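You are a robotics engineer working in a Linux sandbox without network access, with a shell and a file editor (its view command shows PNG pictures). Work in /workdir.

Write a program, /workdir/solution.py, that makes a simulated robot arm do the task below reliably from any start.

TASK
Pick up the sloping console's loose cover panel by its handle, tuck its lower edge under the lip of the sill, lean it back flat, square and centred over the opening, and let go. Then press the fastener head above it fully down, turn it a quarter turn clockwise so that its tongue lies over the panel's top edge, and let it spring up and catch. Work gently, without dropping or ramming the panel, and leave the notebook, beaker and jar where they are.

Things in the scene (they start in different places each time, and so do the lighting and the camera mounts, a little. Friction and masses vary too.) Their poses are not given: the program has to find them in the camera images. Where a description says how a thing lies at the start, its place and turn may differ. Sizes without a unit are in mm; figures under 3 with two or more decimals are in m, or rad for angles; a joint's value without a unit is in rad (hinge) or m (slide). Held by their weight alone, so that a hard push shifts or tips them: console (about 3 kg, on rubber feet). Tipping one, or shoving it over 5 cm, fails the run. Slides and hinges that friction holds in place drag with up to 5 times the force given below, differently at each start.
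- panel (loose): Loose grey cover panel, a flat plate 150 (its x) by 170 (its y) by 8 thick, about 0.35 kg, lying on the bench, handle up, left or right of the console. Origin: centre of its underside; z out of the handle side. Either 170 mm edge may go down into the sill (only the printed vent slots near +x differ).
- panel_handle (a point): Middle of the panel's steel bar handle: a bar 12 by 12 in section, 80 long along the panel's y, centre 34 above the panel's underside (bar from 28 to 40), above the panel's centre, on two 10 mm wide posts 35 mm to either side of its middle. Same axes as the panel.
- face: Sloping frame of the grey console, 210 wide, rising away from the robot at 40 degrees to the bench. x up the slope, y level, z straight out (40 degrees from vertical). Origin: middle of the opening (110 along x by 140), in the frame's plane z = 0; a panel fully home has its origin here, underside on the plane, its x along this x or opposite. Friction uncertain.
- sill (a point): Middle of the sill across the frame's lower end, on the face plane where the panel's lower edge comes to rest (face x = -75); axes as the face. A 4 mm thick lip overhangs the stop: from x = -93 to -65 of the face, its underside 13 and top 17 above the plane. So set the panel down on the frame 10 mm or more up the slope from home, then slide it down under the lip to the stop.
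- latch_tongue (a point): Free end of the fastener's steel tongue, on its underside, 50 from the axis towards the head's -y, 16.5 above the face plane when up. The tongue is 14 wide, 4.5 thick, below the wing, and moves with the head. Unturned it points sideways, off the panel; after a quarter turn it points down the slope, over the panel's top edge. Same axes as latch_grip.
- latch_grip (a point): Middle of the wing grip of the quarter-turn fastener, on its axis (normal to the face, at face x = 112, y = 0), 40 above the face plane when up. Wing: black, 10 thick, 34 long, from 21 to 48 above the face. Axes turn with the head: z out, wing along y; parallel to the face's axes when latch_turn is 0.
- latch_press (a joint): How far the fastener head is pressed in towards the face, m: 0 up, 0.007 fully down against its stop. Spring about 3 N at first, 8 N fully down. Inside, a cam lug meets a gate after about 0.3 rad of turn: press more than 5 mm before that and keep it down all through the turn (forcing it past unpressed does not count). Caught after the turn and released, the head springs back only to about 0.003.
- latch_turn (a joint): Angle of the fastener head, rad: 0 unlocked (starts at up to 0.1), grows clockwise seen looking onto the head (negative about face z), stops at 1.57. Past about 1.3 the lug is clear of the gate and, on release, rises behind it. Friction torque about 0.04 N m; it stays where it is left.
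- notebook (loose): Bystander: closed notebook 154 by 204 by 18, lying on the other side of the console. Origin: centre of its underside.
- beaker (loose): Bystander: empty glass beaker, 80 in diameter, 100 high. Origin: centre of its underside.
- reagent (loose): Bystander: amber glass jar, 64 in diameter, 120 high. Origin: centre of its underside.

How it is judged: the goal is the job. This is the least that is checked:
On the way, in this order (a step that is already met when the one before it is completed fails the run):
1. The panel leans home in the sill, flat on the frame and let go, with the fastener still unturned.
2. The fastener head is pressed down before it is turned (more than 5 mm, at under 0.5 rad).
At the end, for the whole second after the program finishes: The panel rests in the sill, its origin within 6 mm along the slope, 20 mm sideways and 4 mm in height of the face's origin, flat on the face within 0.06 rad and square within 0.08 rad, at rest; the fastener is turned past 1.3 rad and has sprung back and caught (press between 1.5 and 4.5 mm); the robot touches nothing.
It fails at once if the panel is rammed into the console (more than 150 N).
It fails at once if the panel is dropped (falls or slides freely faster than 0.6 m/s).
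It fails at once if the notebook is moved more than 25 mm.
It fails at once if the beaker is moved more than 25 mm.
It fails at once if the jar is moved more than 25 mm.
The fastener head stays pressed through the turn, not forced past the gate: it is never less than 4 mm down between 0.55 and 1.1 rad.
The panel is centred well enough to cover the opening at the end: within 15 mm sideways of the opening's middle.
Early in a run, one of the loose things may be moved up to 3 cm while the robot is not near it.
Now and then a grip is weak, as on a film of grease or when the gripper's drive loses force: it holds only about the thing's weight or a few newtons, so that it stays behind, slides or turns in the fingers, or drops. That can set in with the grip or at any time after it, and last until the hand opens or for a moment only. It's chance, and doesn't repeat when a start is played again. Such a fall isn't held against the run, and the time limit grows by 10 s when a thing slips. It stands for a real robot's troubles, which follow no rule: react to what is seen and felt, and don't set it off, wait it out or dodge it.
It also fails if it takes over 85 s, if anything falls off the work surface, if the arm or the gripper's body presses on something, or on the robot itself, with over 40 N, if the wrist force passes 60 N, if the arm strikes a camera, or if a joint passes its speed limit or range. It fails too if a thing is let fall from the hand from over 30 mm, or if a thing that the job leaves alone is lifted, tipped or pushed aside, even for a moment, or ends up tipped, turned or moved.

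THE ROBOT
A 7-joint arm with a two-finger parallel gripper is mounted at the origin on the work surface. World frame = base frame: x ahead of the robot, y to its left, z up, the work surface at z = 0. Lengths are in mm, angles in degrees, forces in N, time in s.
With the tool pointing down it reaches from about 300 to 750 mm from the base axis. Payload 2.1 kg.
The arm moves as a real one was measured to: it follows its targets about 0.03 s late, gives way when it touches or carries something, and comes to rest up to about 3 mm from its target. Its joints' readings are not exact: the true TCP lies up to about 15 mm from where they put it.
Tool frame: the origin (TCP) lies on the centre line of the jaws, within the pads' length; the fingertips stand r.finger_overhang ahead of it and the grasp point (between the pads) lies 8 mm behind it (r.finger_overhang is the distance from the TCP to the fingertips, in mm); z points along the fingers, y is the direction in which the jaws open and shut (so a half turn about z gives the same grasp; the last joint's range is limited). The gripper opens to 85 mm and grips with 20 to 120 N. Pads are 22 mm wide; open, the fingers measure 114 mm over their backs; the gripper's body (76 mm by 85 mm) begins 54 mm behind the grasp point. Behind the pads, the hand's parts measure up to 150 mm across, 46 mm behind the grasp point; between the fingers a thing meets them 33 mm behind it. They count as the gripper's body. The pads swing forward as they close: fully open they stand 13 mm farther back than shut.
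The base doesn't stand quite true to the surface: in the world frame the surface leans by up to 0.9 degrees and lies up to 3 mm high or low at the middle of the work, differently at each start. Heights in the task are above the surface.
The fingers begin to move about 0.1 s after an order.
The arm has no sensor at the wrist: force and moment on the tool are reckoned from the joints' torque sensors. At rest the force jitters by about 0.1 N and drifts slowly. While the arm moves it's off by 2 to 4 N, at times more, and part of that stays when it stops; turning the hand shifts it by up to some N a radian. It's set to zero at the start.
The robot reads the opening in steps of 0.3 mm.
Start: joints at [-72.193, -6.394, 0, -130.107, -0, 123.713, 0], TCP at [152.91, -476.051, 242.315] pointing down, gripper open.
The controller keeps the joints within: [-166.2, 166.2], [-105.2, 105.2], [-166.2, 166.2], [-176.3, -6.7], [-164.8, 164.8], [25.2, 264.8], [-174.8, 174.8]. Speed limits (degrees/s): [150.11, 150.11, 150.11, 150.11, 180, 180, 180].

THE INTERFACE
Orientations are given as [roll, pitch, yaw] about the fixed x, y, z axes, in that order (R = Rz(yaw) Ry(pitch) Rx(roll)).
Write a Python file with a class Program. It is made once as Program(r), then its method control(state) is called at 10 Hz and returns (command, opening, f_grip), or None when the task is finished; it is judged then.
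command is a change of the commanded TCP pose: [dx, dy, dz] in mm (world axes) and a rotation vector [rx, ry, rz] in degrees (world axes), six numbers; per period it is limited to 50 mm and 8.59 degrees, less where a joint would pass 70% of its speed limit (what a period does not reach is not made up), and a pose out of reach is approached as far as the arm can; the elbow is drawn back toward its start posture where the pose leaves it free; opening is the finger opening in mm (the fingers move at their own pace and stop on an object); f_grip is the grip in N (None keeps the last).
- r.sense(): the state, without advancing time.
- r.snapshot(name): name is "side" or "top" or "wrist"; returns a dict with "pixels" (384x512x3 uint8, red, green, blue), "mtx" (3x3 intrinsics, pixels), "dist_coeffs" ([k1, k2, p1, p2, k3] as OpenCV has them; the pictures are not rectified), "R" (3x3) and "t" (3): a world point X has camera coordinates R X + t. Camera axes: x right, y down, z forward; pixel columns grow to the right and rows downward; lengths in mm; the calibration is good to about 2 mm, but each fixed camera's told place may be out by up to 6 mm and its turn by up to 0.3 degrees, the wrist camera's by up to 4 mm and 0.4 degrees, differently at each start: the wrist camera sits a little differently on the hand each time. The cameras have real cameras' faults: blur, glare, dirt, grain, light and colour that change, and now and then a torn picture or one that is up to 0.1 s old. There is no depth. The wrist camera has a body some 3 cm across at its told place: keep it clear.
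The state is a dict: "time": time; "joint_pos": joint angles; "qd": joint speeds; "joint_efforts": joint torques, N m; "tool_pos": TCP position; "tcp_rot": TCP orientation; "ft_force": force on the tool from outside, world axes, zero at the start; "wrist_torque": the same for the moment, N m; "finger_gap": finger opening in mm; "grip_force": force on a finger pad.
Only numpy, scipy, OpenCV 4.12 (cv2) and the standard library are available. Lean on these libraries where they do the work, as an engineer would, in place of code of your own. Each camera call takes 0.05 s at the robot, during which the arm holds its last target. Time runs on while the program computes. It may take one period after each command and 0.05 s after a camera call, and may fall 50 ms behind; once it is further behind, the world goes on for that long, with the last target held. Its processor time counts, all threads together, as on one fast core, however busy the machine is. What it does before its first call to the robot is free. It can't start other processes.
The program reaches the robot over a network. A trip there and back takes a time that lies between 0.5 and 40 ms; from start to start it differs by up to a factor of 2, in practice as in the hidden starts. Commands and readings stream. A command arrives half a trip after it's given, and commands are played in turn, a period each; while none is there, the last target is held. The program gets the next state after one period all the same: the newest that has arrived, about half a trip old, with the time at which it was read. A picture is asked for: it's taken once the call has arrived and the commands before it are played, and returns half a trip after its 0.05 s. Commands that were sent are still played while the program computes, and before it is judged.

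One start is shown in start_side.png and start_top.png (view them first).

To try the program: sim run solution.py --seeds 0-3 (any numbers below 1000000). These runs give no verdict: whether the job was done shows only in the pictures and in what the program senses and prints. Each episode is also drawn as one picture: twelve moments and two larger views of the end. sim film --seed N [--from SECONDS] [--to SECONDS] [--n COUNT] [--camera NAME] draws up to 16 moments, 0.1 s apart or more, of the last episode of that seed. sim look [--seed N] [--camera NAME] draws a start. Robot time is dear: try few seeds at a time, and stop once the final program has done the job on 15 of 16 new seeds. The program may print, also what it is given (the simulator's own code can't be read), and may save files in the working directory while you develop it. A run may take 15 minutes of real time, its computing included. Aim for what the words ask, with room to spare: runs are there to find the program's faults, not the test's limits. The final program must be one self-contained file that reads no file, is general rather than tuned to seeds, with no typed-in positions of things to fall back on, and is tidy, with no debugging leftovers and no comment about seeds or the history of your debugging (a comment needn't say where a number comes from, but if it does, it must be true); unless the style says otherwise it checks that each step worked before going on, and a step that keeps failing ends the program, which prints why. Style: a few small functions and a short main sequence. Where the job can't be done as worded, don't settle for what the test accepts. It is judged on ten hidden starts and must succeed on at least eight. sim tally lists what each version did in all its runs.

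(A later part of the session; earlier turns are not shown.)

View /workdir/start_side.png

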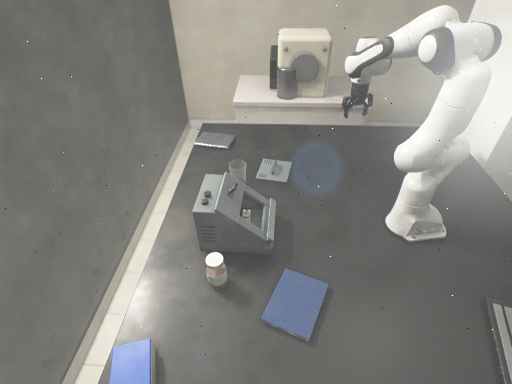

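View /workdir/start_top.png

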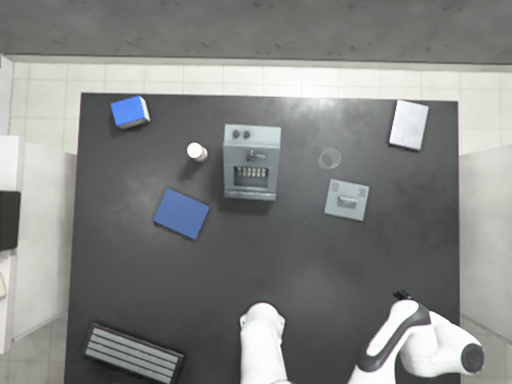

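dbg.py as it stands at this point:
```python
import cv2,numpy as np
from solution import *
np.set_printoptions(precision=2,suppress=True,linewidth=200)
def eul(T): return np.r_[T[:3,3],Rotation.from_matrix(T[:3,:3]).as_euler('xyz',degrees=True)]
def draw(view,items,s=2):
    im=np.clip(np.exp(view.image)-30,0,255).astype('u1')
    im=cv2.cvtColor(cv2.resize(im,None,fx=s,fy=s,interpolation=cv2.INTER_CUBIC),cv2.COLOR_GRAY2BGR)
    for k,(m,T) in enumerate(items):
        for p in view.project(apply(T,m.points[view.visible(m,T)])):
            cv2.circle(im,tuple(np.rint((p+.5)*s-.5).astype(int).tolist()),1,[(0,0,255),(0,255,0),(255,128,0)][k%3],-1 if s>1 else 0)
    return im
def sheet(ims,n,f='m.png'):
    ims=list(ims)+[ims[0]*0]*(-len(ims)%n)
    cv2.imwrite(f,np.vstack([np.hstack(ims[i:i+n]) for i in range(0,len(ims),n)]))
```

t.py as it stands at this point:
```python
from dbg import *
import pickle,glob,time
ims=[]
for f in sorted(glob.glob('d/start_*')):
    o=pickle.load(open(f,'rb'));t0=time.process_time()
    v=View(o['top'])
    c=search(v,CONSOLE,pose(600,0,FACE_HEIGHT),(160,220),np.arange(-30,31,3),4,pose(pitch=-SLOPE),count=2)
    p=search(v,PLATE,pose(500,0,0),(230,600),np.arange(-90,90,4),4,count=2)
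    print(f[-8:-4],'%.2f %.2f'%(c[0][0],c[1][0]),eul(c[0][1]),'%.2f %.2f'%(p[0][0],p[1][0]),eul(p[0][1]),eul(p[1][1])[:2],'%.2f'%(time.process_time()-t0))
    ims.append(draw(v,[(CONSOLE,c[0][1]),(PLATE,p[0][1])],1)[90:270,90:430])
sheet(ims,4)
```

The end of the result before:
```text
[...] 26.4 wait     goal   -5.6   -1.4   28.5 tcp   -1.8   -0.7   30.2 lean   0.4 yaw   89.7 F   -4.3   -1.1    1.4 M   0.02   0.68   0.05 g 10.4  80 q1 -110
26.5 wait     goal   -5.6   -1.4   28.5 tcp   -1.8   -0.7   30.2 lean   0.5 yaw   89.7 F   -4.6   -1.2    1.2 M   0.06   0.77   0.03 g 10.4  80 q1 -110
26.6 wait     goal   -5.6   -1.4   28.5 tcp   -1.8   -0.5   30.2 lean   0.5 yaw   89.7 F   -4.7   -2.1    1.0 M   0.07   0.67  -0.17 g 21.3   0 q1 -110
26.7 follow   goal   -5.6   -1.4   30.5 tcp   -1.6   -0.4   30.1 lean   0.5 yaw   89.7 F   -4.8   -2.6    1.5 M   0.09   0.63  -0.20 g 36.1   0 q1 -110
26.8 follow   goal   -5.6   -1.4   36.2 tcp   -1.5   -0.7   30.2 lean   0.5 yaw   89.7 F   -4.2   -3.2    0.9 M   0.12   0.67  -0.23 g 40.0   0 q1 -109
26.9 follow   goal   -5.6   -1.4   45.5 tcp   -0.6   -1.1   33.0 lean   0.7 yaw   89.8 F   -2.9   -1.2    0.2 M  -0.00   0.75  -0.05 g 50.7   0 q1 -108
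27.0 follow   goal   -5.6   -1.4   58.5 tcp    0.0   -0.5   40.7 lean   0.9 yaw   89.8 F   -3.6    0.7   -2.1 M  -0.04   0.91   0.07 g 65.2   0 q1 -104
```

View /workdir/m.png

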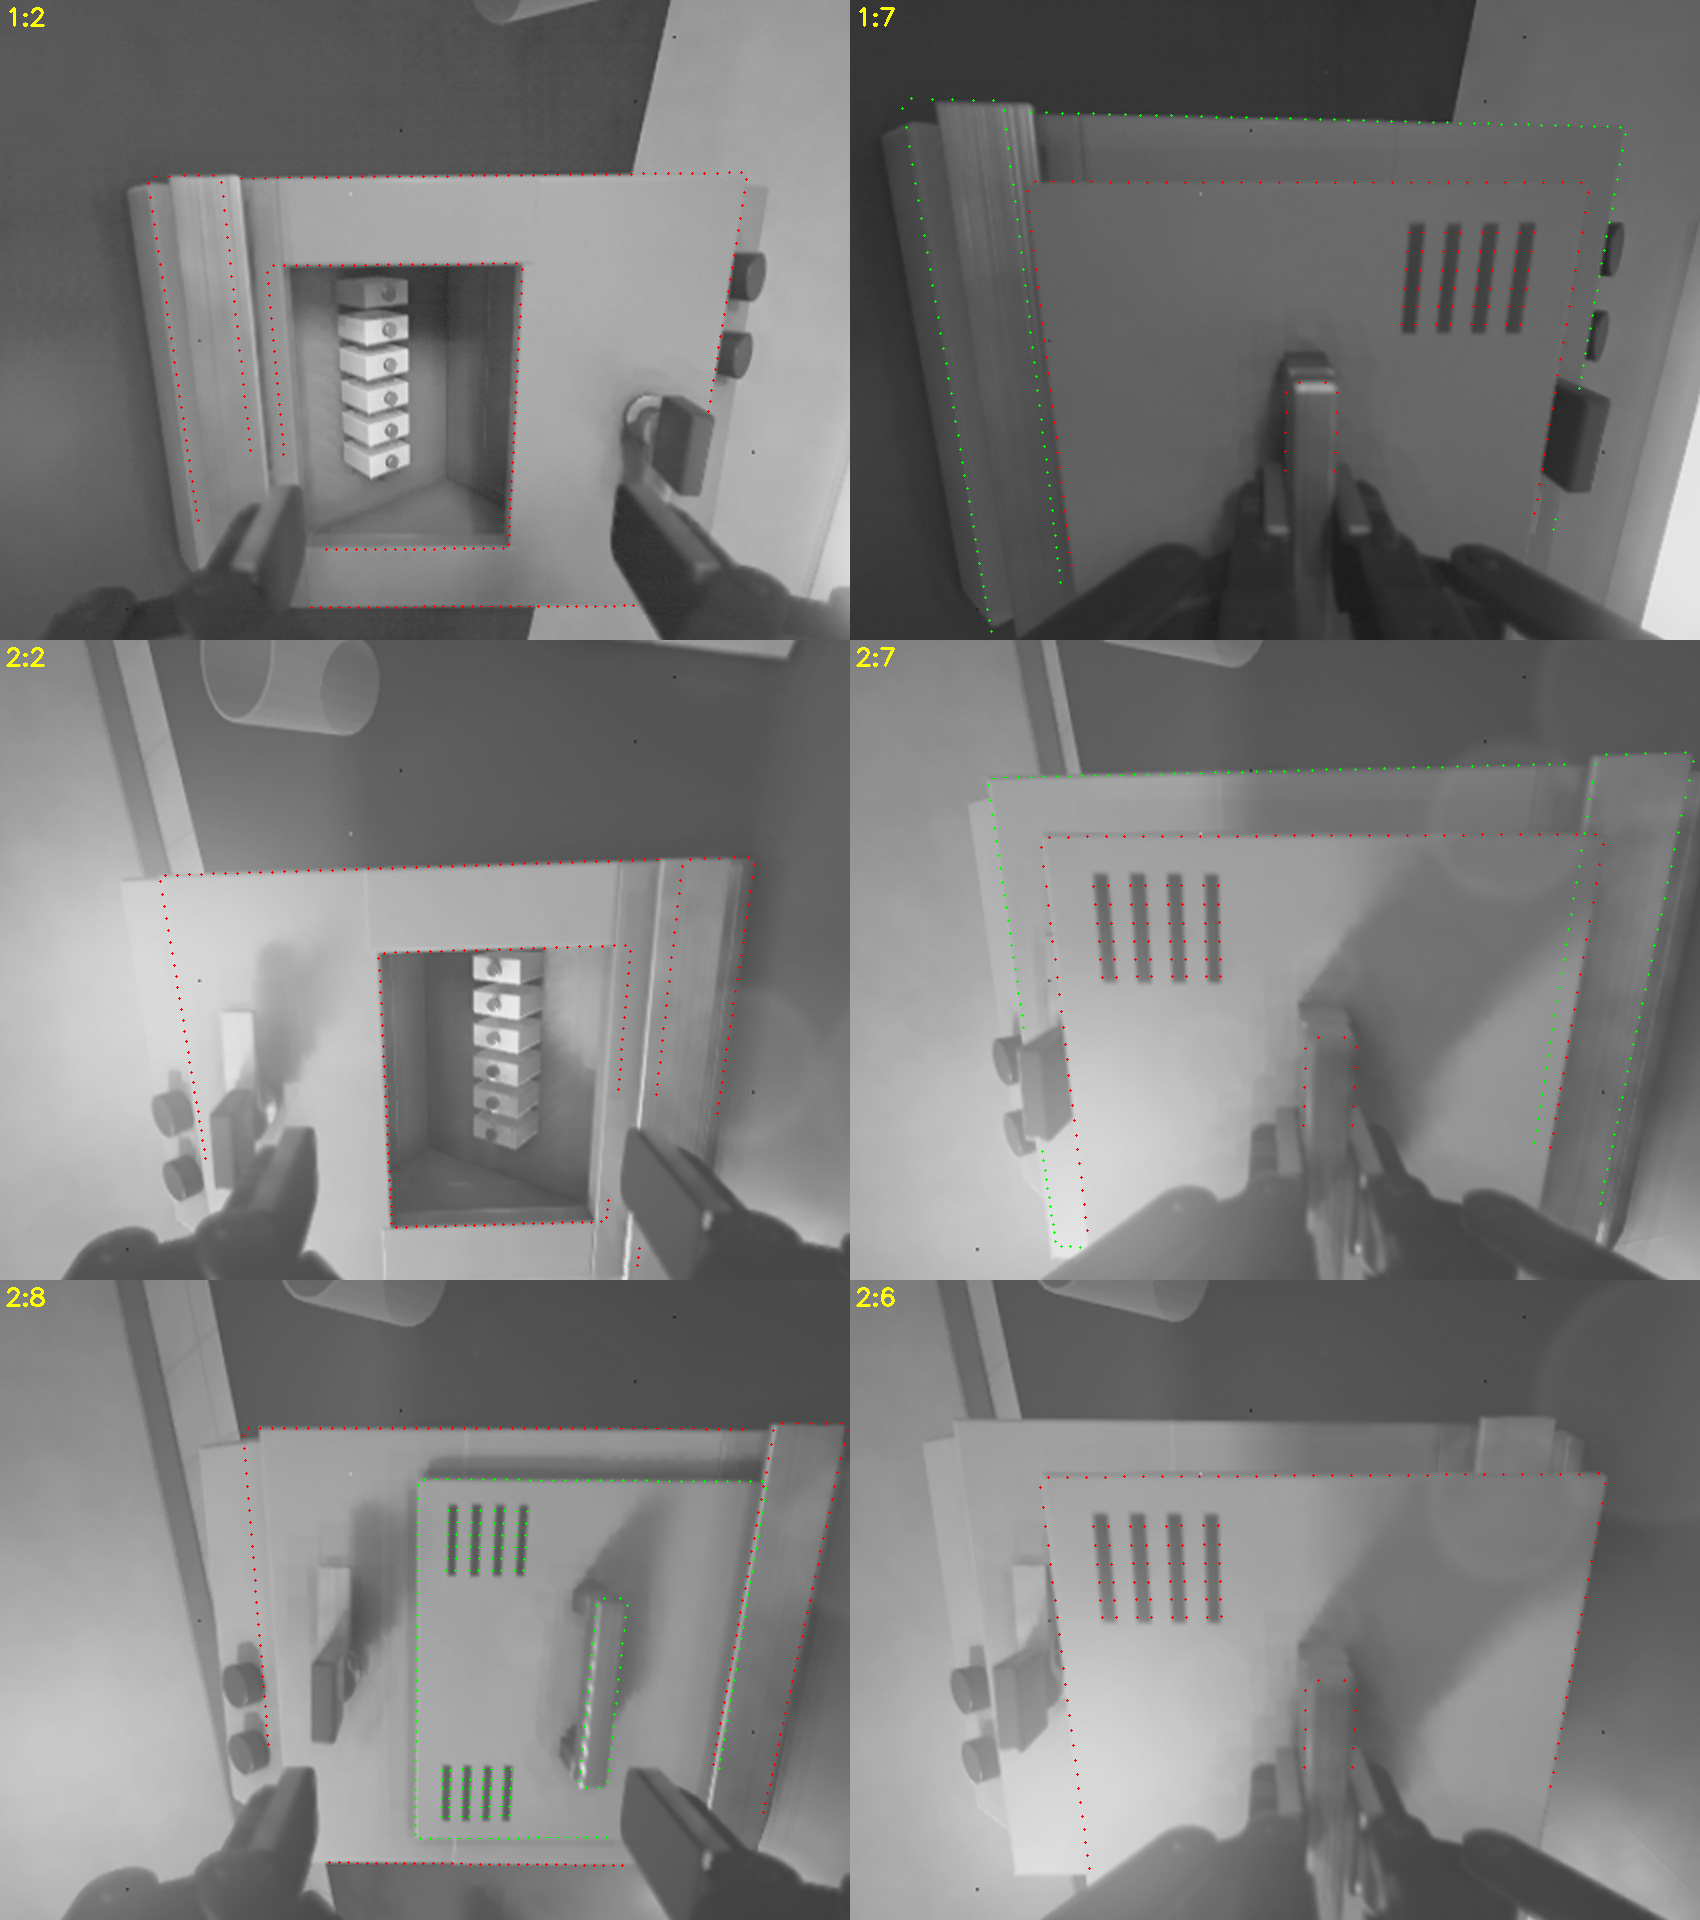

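```bash
cd /workdir; cat > t.py <<'E'
from dbg import *
import pickle
def rect(v,T,z):
    X,Y=np.meshgrid(np.arange(190,-130,-1/3),np.arange(120,-120,-1/3),indexing='ij')
    u=v.project(apply(T,np.c_[X.ravel(),Y.ravel(),0*X.ravel()+z])).reshape(*X.shape,2).astype('f4')
    im=cv2.remap(v.image,u,None,cv2.INTER_CUBIC);im=cv2.createCLAHE(3,(4,4)).apply(cv2.normalize(im,None,0,255,cv2.NORM_MINMAX).astype('u1'));im=cv2.cvtColor(im,8)
    for x in (-93,-75,-65,-55,55,75,112,135,145):
        for c in (0,330):cv2.line(im,(c,(190-x)*3),(c+60,(190-x)*3),(0,0,255))
        cv2.putText(im,str(x),(0,(190-x)*3),0,.5,(0,255,255))
    for y in (-105,-70,70,105): cv2.line(im,((120-y)*3,350),((120-y)*3,500),(0,0,255));cv2.line(im,((120-y)*3,800),((120-y)*3,830),(0,0,255))
    return im
L=pickle.load(open('d/s2.pkl','rb'));l=[l for l in L['loc'] if l.get('best') and l['k']==8 and l['model']=='PANEL'][0]
v=View(L['shots'][8]);v.camera=l['cam']
ims=[rect(v,l['T'],0),rect(v,l['T'],17)]
L=pickle.load(open('d/s1.pkl','rb'));v=View(L['shots'][2])
print(v.K)
P=np.array([[55,70,0],[-55,70,0],[55,-70,0],[-65,105,17],[-93,105,17],[107,17,48],[117,17,48.]])
ims.append(cv2.resize(np.vstack([s['pixels'][60:320,100:440,::-1] for s in L['shots'][2][:2]]),(628,960)))
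cv2.imwrite('m.png',np.hstack(ims))
for s in L['shots'][2]: print(s['t'])
E
python3 t.py
```

View /workdir/m.png

```text
[[266.99   0.   255.5 ]
 [  0.   270.77 191.5 ]
 [  0.     0.     1.  ]]
[-545.95  -55.51  -61.73]
[-545.98  -55.4   -61.77]
[-545.98  -55.4   -61.77]
```

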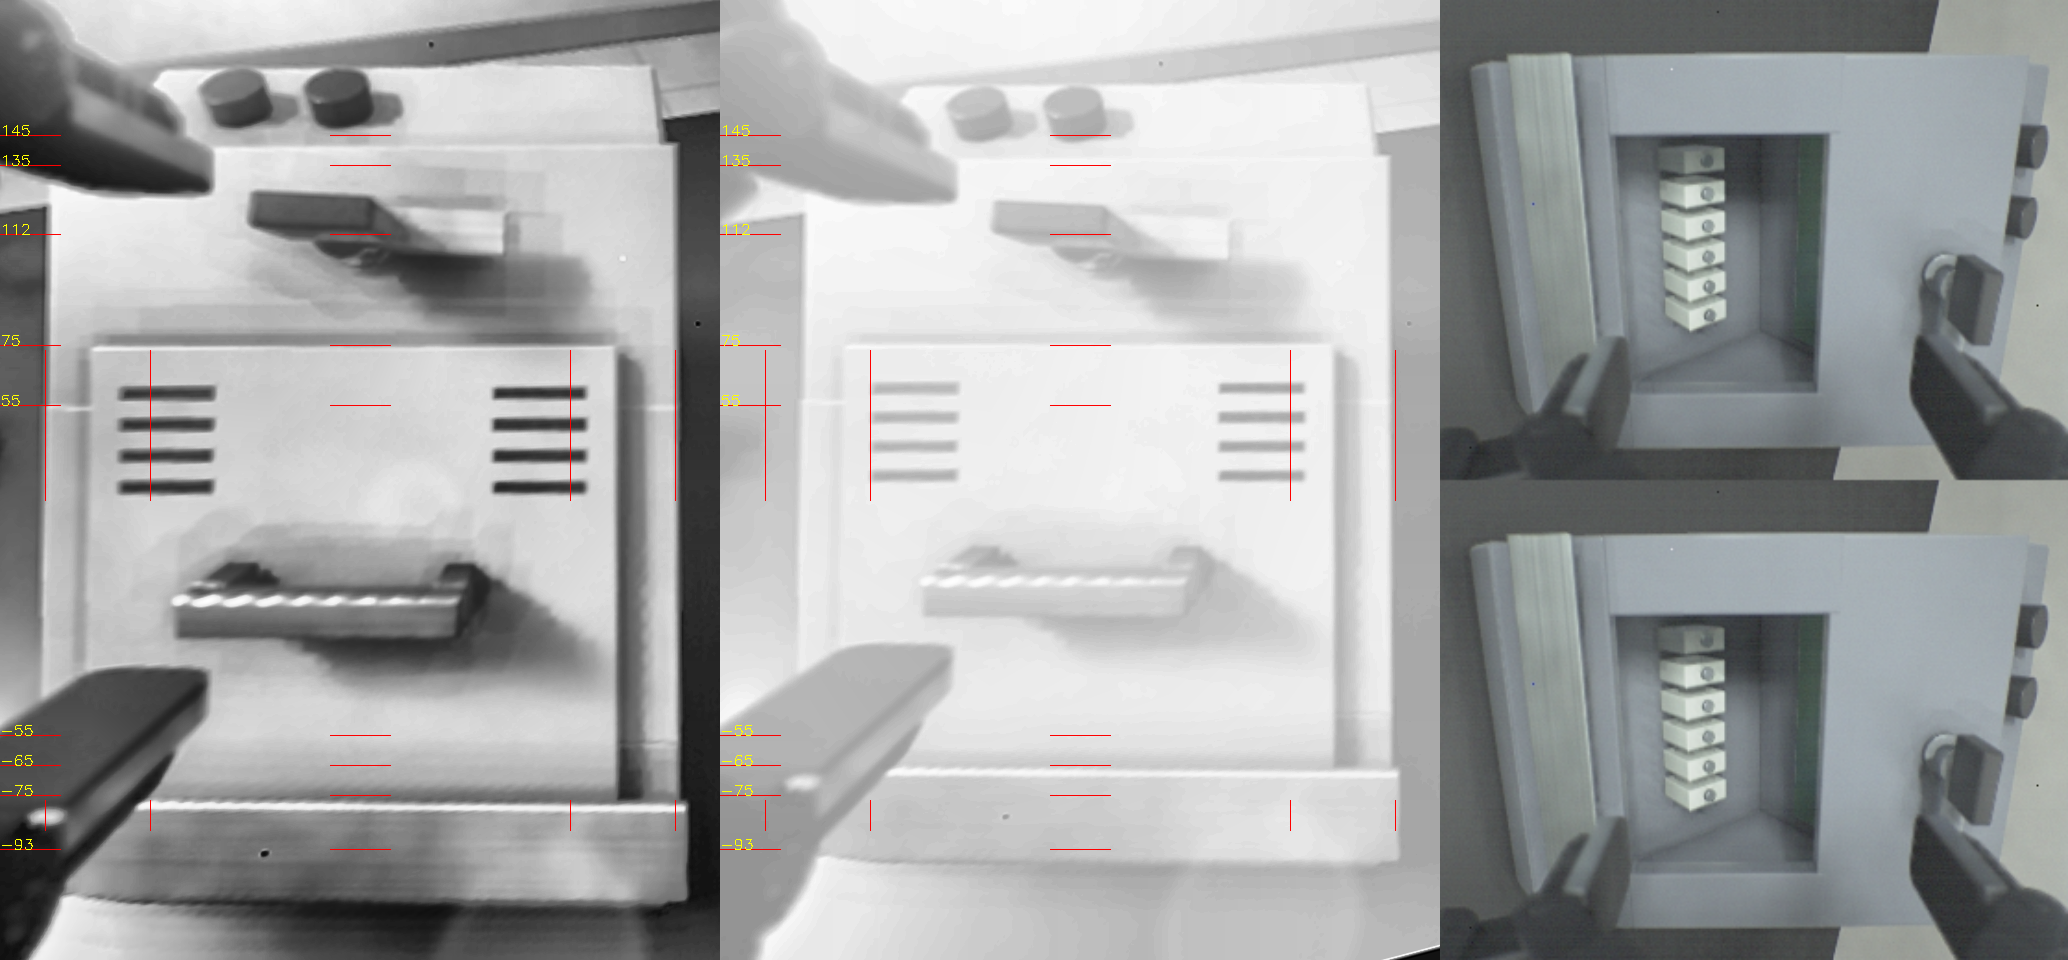

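```bash
cd /workdir; cat > t.py <<'E'
from dbg import *
import pickle,solution
ims=[]
for s,k,m in ((1,2,'CONSOLE'),(2,2,'CONSOLE'),(1,7,'FRAME'),(2,8,'FRAME')):
    L=pickle.load(open(f'd/s{s}.pkl','rb'));l=[l for l in L['loc'] if l.get('best') and l['k']==k and l['model']==m][0]
    v=View(L['shots'][k]);v.camera=l['cam'];v.in_the_way=l['way'];M=getattr(solution,m);out=[]
    for z in range(-20,9,4):
        sc,T=search(v,M,l['T']@pose(z=z),(20,20),(-1,0,1),1.5);sh,T2=fit(v,M,T,(5,5,5,.3,.3,1),(4,2.5,2))
        print(s,k,z,'%.3f'%sc,eul(inv(l['T'])@T)[[0,1,5]],'%.2f'%sh,eul(inv(l['T'])@T2));out.append((sh,T2))
    ims.append(draw(v,[(M,max(out,key=lambda o:o[0])[1])])[:640,100:950])
sheet(ims,2)
E
python3 t.py
```

View /workdir/m.png

```text
1 2 -20 0.415 [ 1.5 -0.   0. ] 0.43 [  1.05   1.29 -19.69   0.04   0.09  -0.03]
1 2 -16 0.453 [3. 0. 0.] 0.57 [  2.77   0.81 -13.11  -0.09   0.13  -0.14]
1 2 -12 0.459 [ 3.  0. -1.] 0.57 [  2.77   0.81 -13.05  -0.08   0.13  -0.16]
1 2 -8 0.443 [ 3.  0. -1.] 0.51 [ 4.61  0.47 -7.45 -0.11  0.06 -0.17]
1 2 -4 0.478 [ 1.5 -1.5  0. ] 0.74 [ 0.46  0.01 -1.39 -0.23 -0.22 -0.14]
1 2 0 0.526 [-1.5 -0.   0. ] 0.62 [-0.33 -0.03  0.97  0.43  0.15  0.01]
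1 2 4 0.438 [-1.5  1.5  1. ] 0.62 [-0.33 -0.03  1.02  0.44  0.17  0.02]
1 2 8 0.433 [-4.5  0.   0. ] 0.51 [-4.98 -0.18  9.45 -0.31  0.19 -0.31]
2 2 -20 0.390 [ 1.5  3.  -1. ] 0.54 [  1.1    0.4  -14.05   0.19  -0.07  -0.07]
2 2 -16 0.442 [ 1.5  1.5 -0. ] 0.55 [  1.14   0.37 -13.98   0.21  -0.06   0.01]
2 2 -12 0.449 [1.5 0.  1. ] 0.56 [  1.16   0.35 -13.91   0.2   -0.06   0.03]
2 2 -8 0.448 [ 4.5  1.5 -0. ] 0.62 [ 6.26  0.27 -3.02  0.52 -0.02  0.25]
2 2 -4 0.484 [ 1.5  1.5 -0. ] 0.52 [ 2.33  0.13 -0.92  0.35 -0.2   0.  ]
2 2 0 0.486 [ 1.5  0.  -0. ] 0.66 [-0.04  0.02 -0.06  0.02 -0.1  -0.03]
2 2 4 0.417 [ 0. -0. -0.] 0.65 [-0.05  0.02 -0.06  0.01 -0.09 -0.02]
2 2 8 0.383 [-1.5 -0.  -0. ] 0.42 [-0.47 -0.11  5.92  0.1   0.03 -0.07]
1 7 -20 0.552 [-18.   3.   0.] 0.60 [-16.17   2.79 -16.67  -0.15  -0.02   0.04]
1 7 -16 0.559 [-16.5   3.    0. ] 0.60 [-15.76   2.64 -15.85  -0.14  -0.05   0.05]
1 7 -12 0.552 [-15.    1.5   0. ] 0.60 [-15.32   2.48 -14.96  -0.13  -0.08   0.07]
1 7 -8 0.546 [-12.    1.5   0. ] 0.61 [-10.46   0.96  -5.7   -0.12  -0.02   0.06]
1 7 -4 0.459 [-10.5   0.    0. ] 0.62 [-10.19   0.85  -5.14  -0.11  -0.05   0.07]
1 7 0 0.440 [-1.5  0.   0. ] 0.73 [ 0.03  0.05  0.22 -0.33  0.02  0.04]
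1 7 4 0.432 [-4.5  0.   0. ] 0.59 [-4.45 -0.97  5.86 -0.18 -0.01  0.1 ]
1 7 8 0.398 [-3.  -1.5  0. ] 0.52 [-3.11 -1.35  8.41 -0.15  0.02  0.05]
2 8 -20 0.484 [-15.   -1.5  -0. ] 0.74 [-14.36  -2.25 -19.47   0.44   0.05  -0.01]
2 8 -16 0.463 [-12.   -1.5  -0. ] 0.74 [-14.31  -2.27 -19.41   0.43   0.05  -0.02]
2 8 -12 0.456 [-7.5 -1.5 -0. ] 0.56 [ -8.97  -1.39 -13.42  -0.1    0.13  -0.16]
2 8 -8 0.470 [-6.  0. -0.] 0.61 [-4.39 -0.69 -6.7   0.29  0.2  -0.19]
2 8 -4 0.539 [-3.   1.5 -0. ] 0.80 [-0.32 -0.05 -0.41  0.33  0.02 -0.08]
2 8 0 0.598 [ 0. -0. -0.] 0.81 [-0.24 -0.09 -0.31  0.31  0.04 -0.06]
2 8 4 0.463 [ 1.5 -0.  -0. ] 0.81 [-0.2  -0.09 -0.26  0.3   0.05 -0.06]
2 8 8 0.394 [ 6.   1.5 -0. ] 0.55 [ 6.47  1.25 10.05  0.24 -0.25 -0.17]
```

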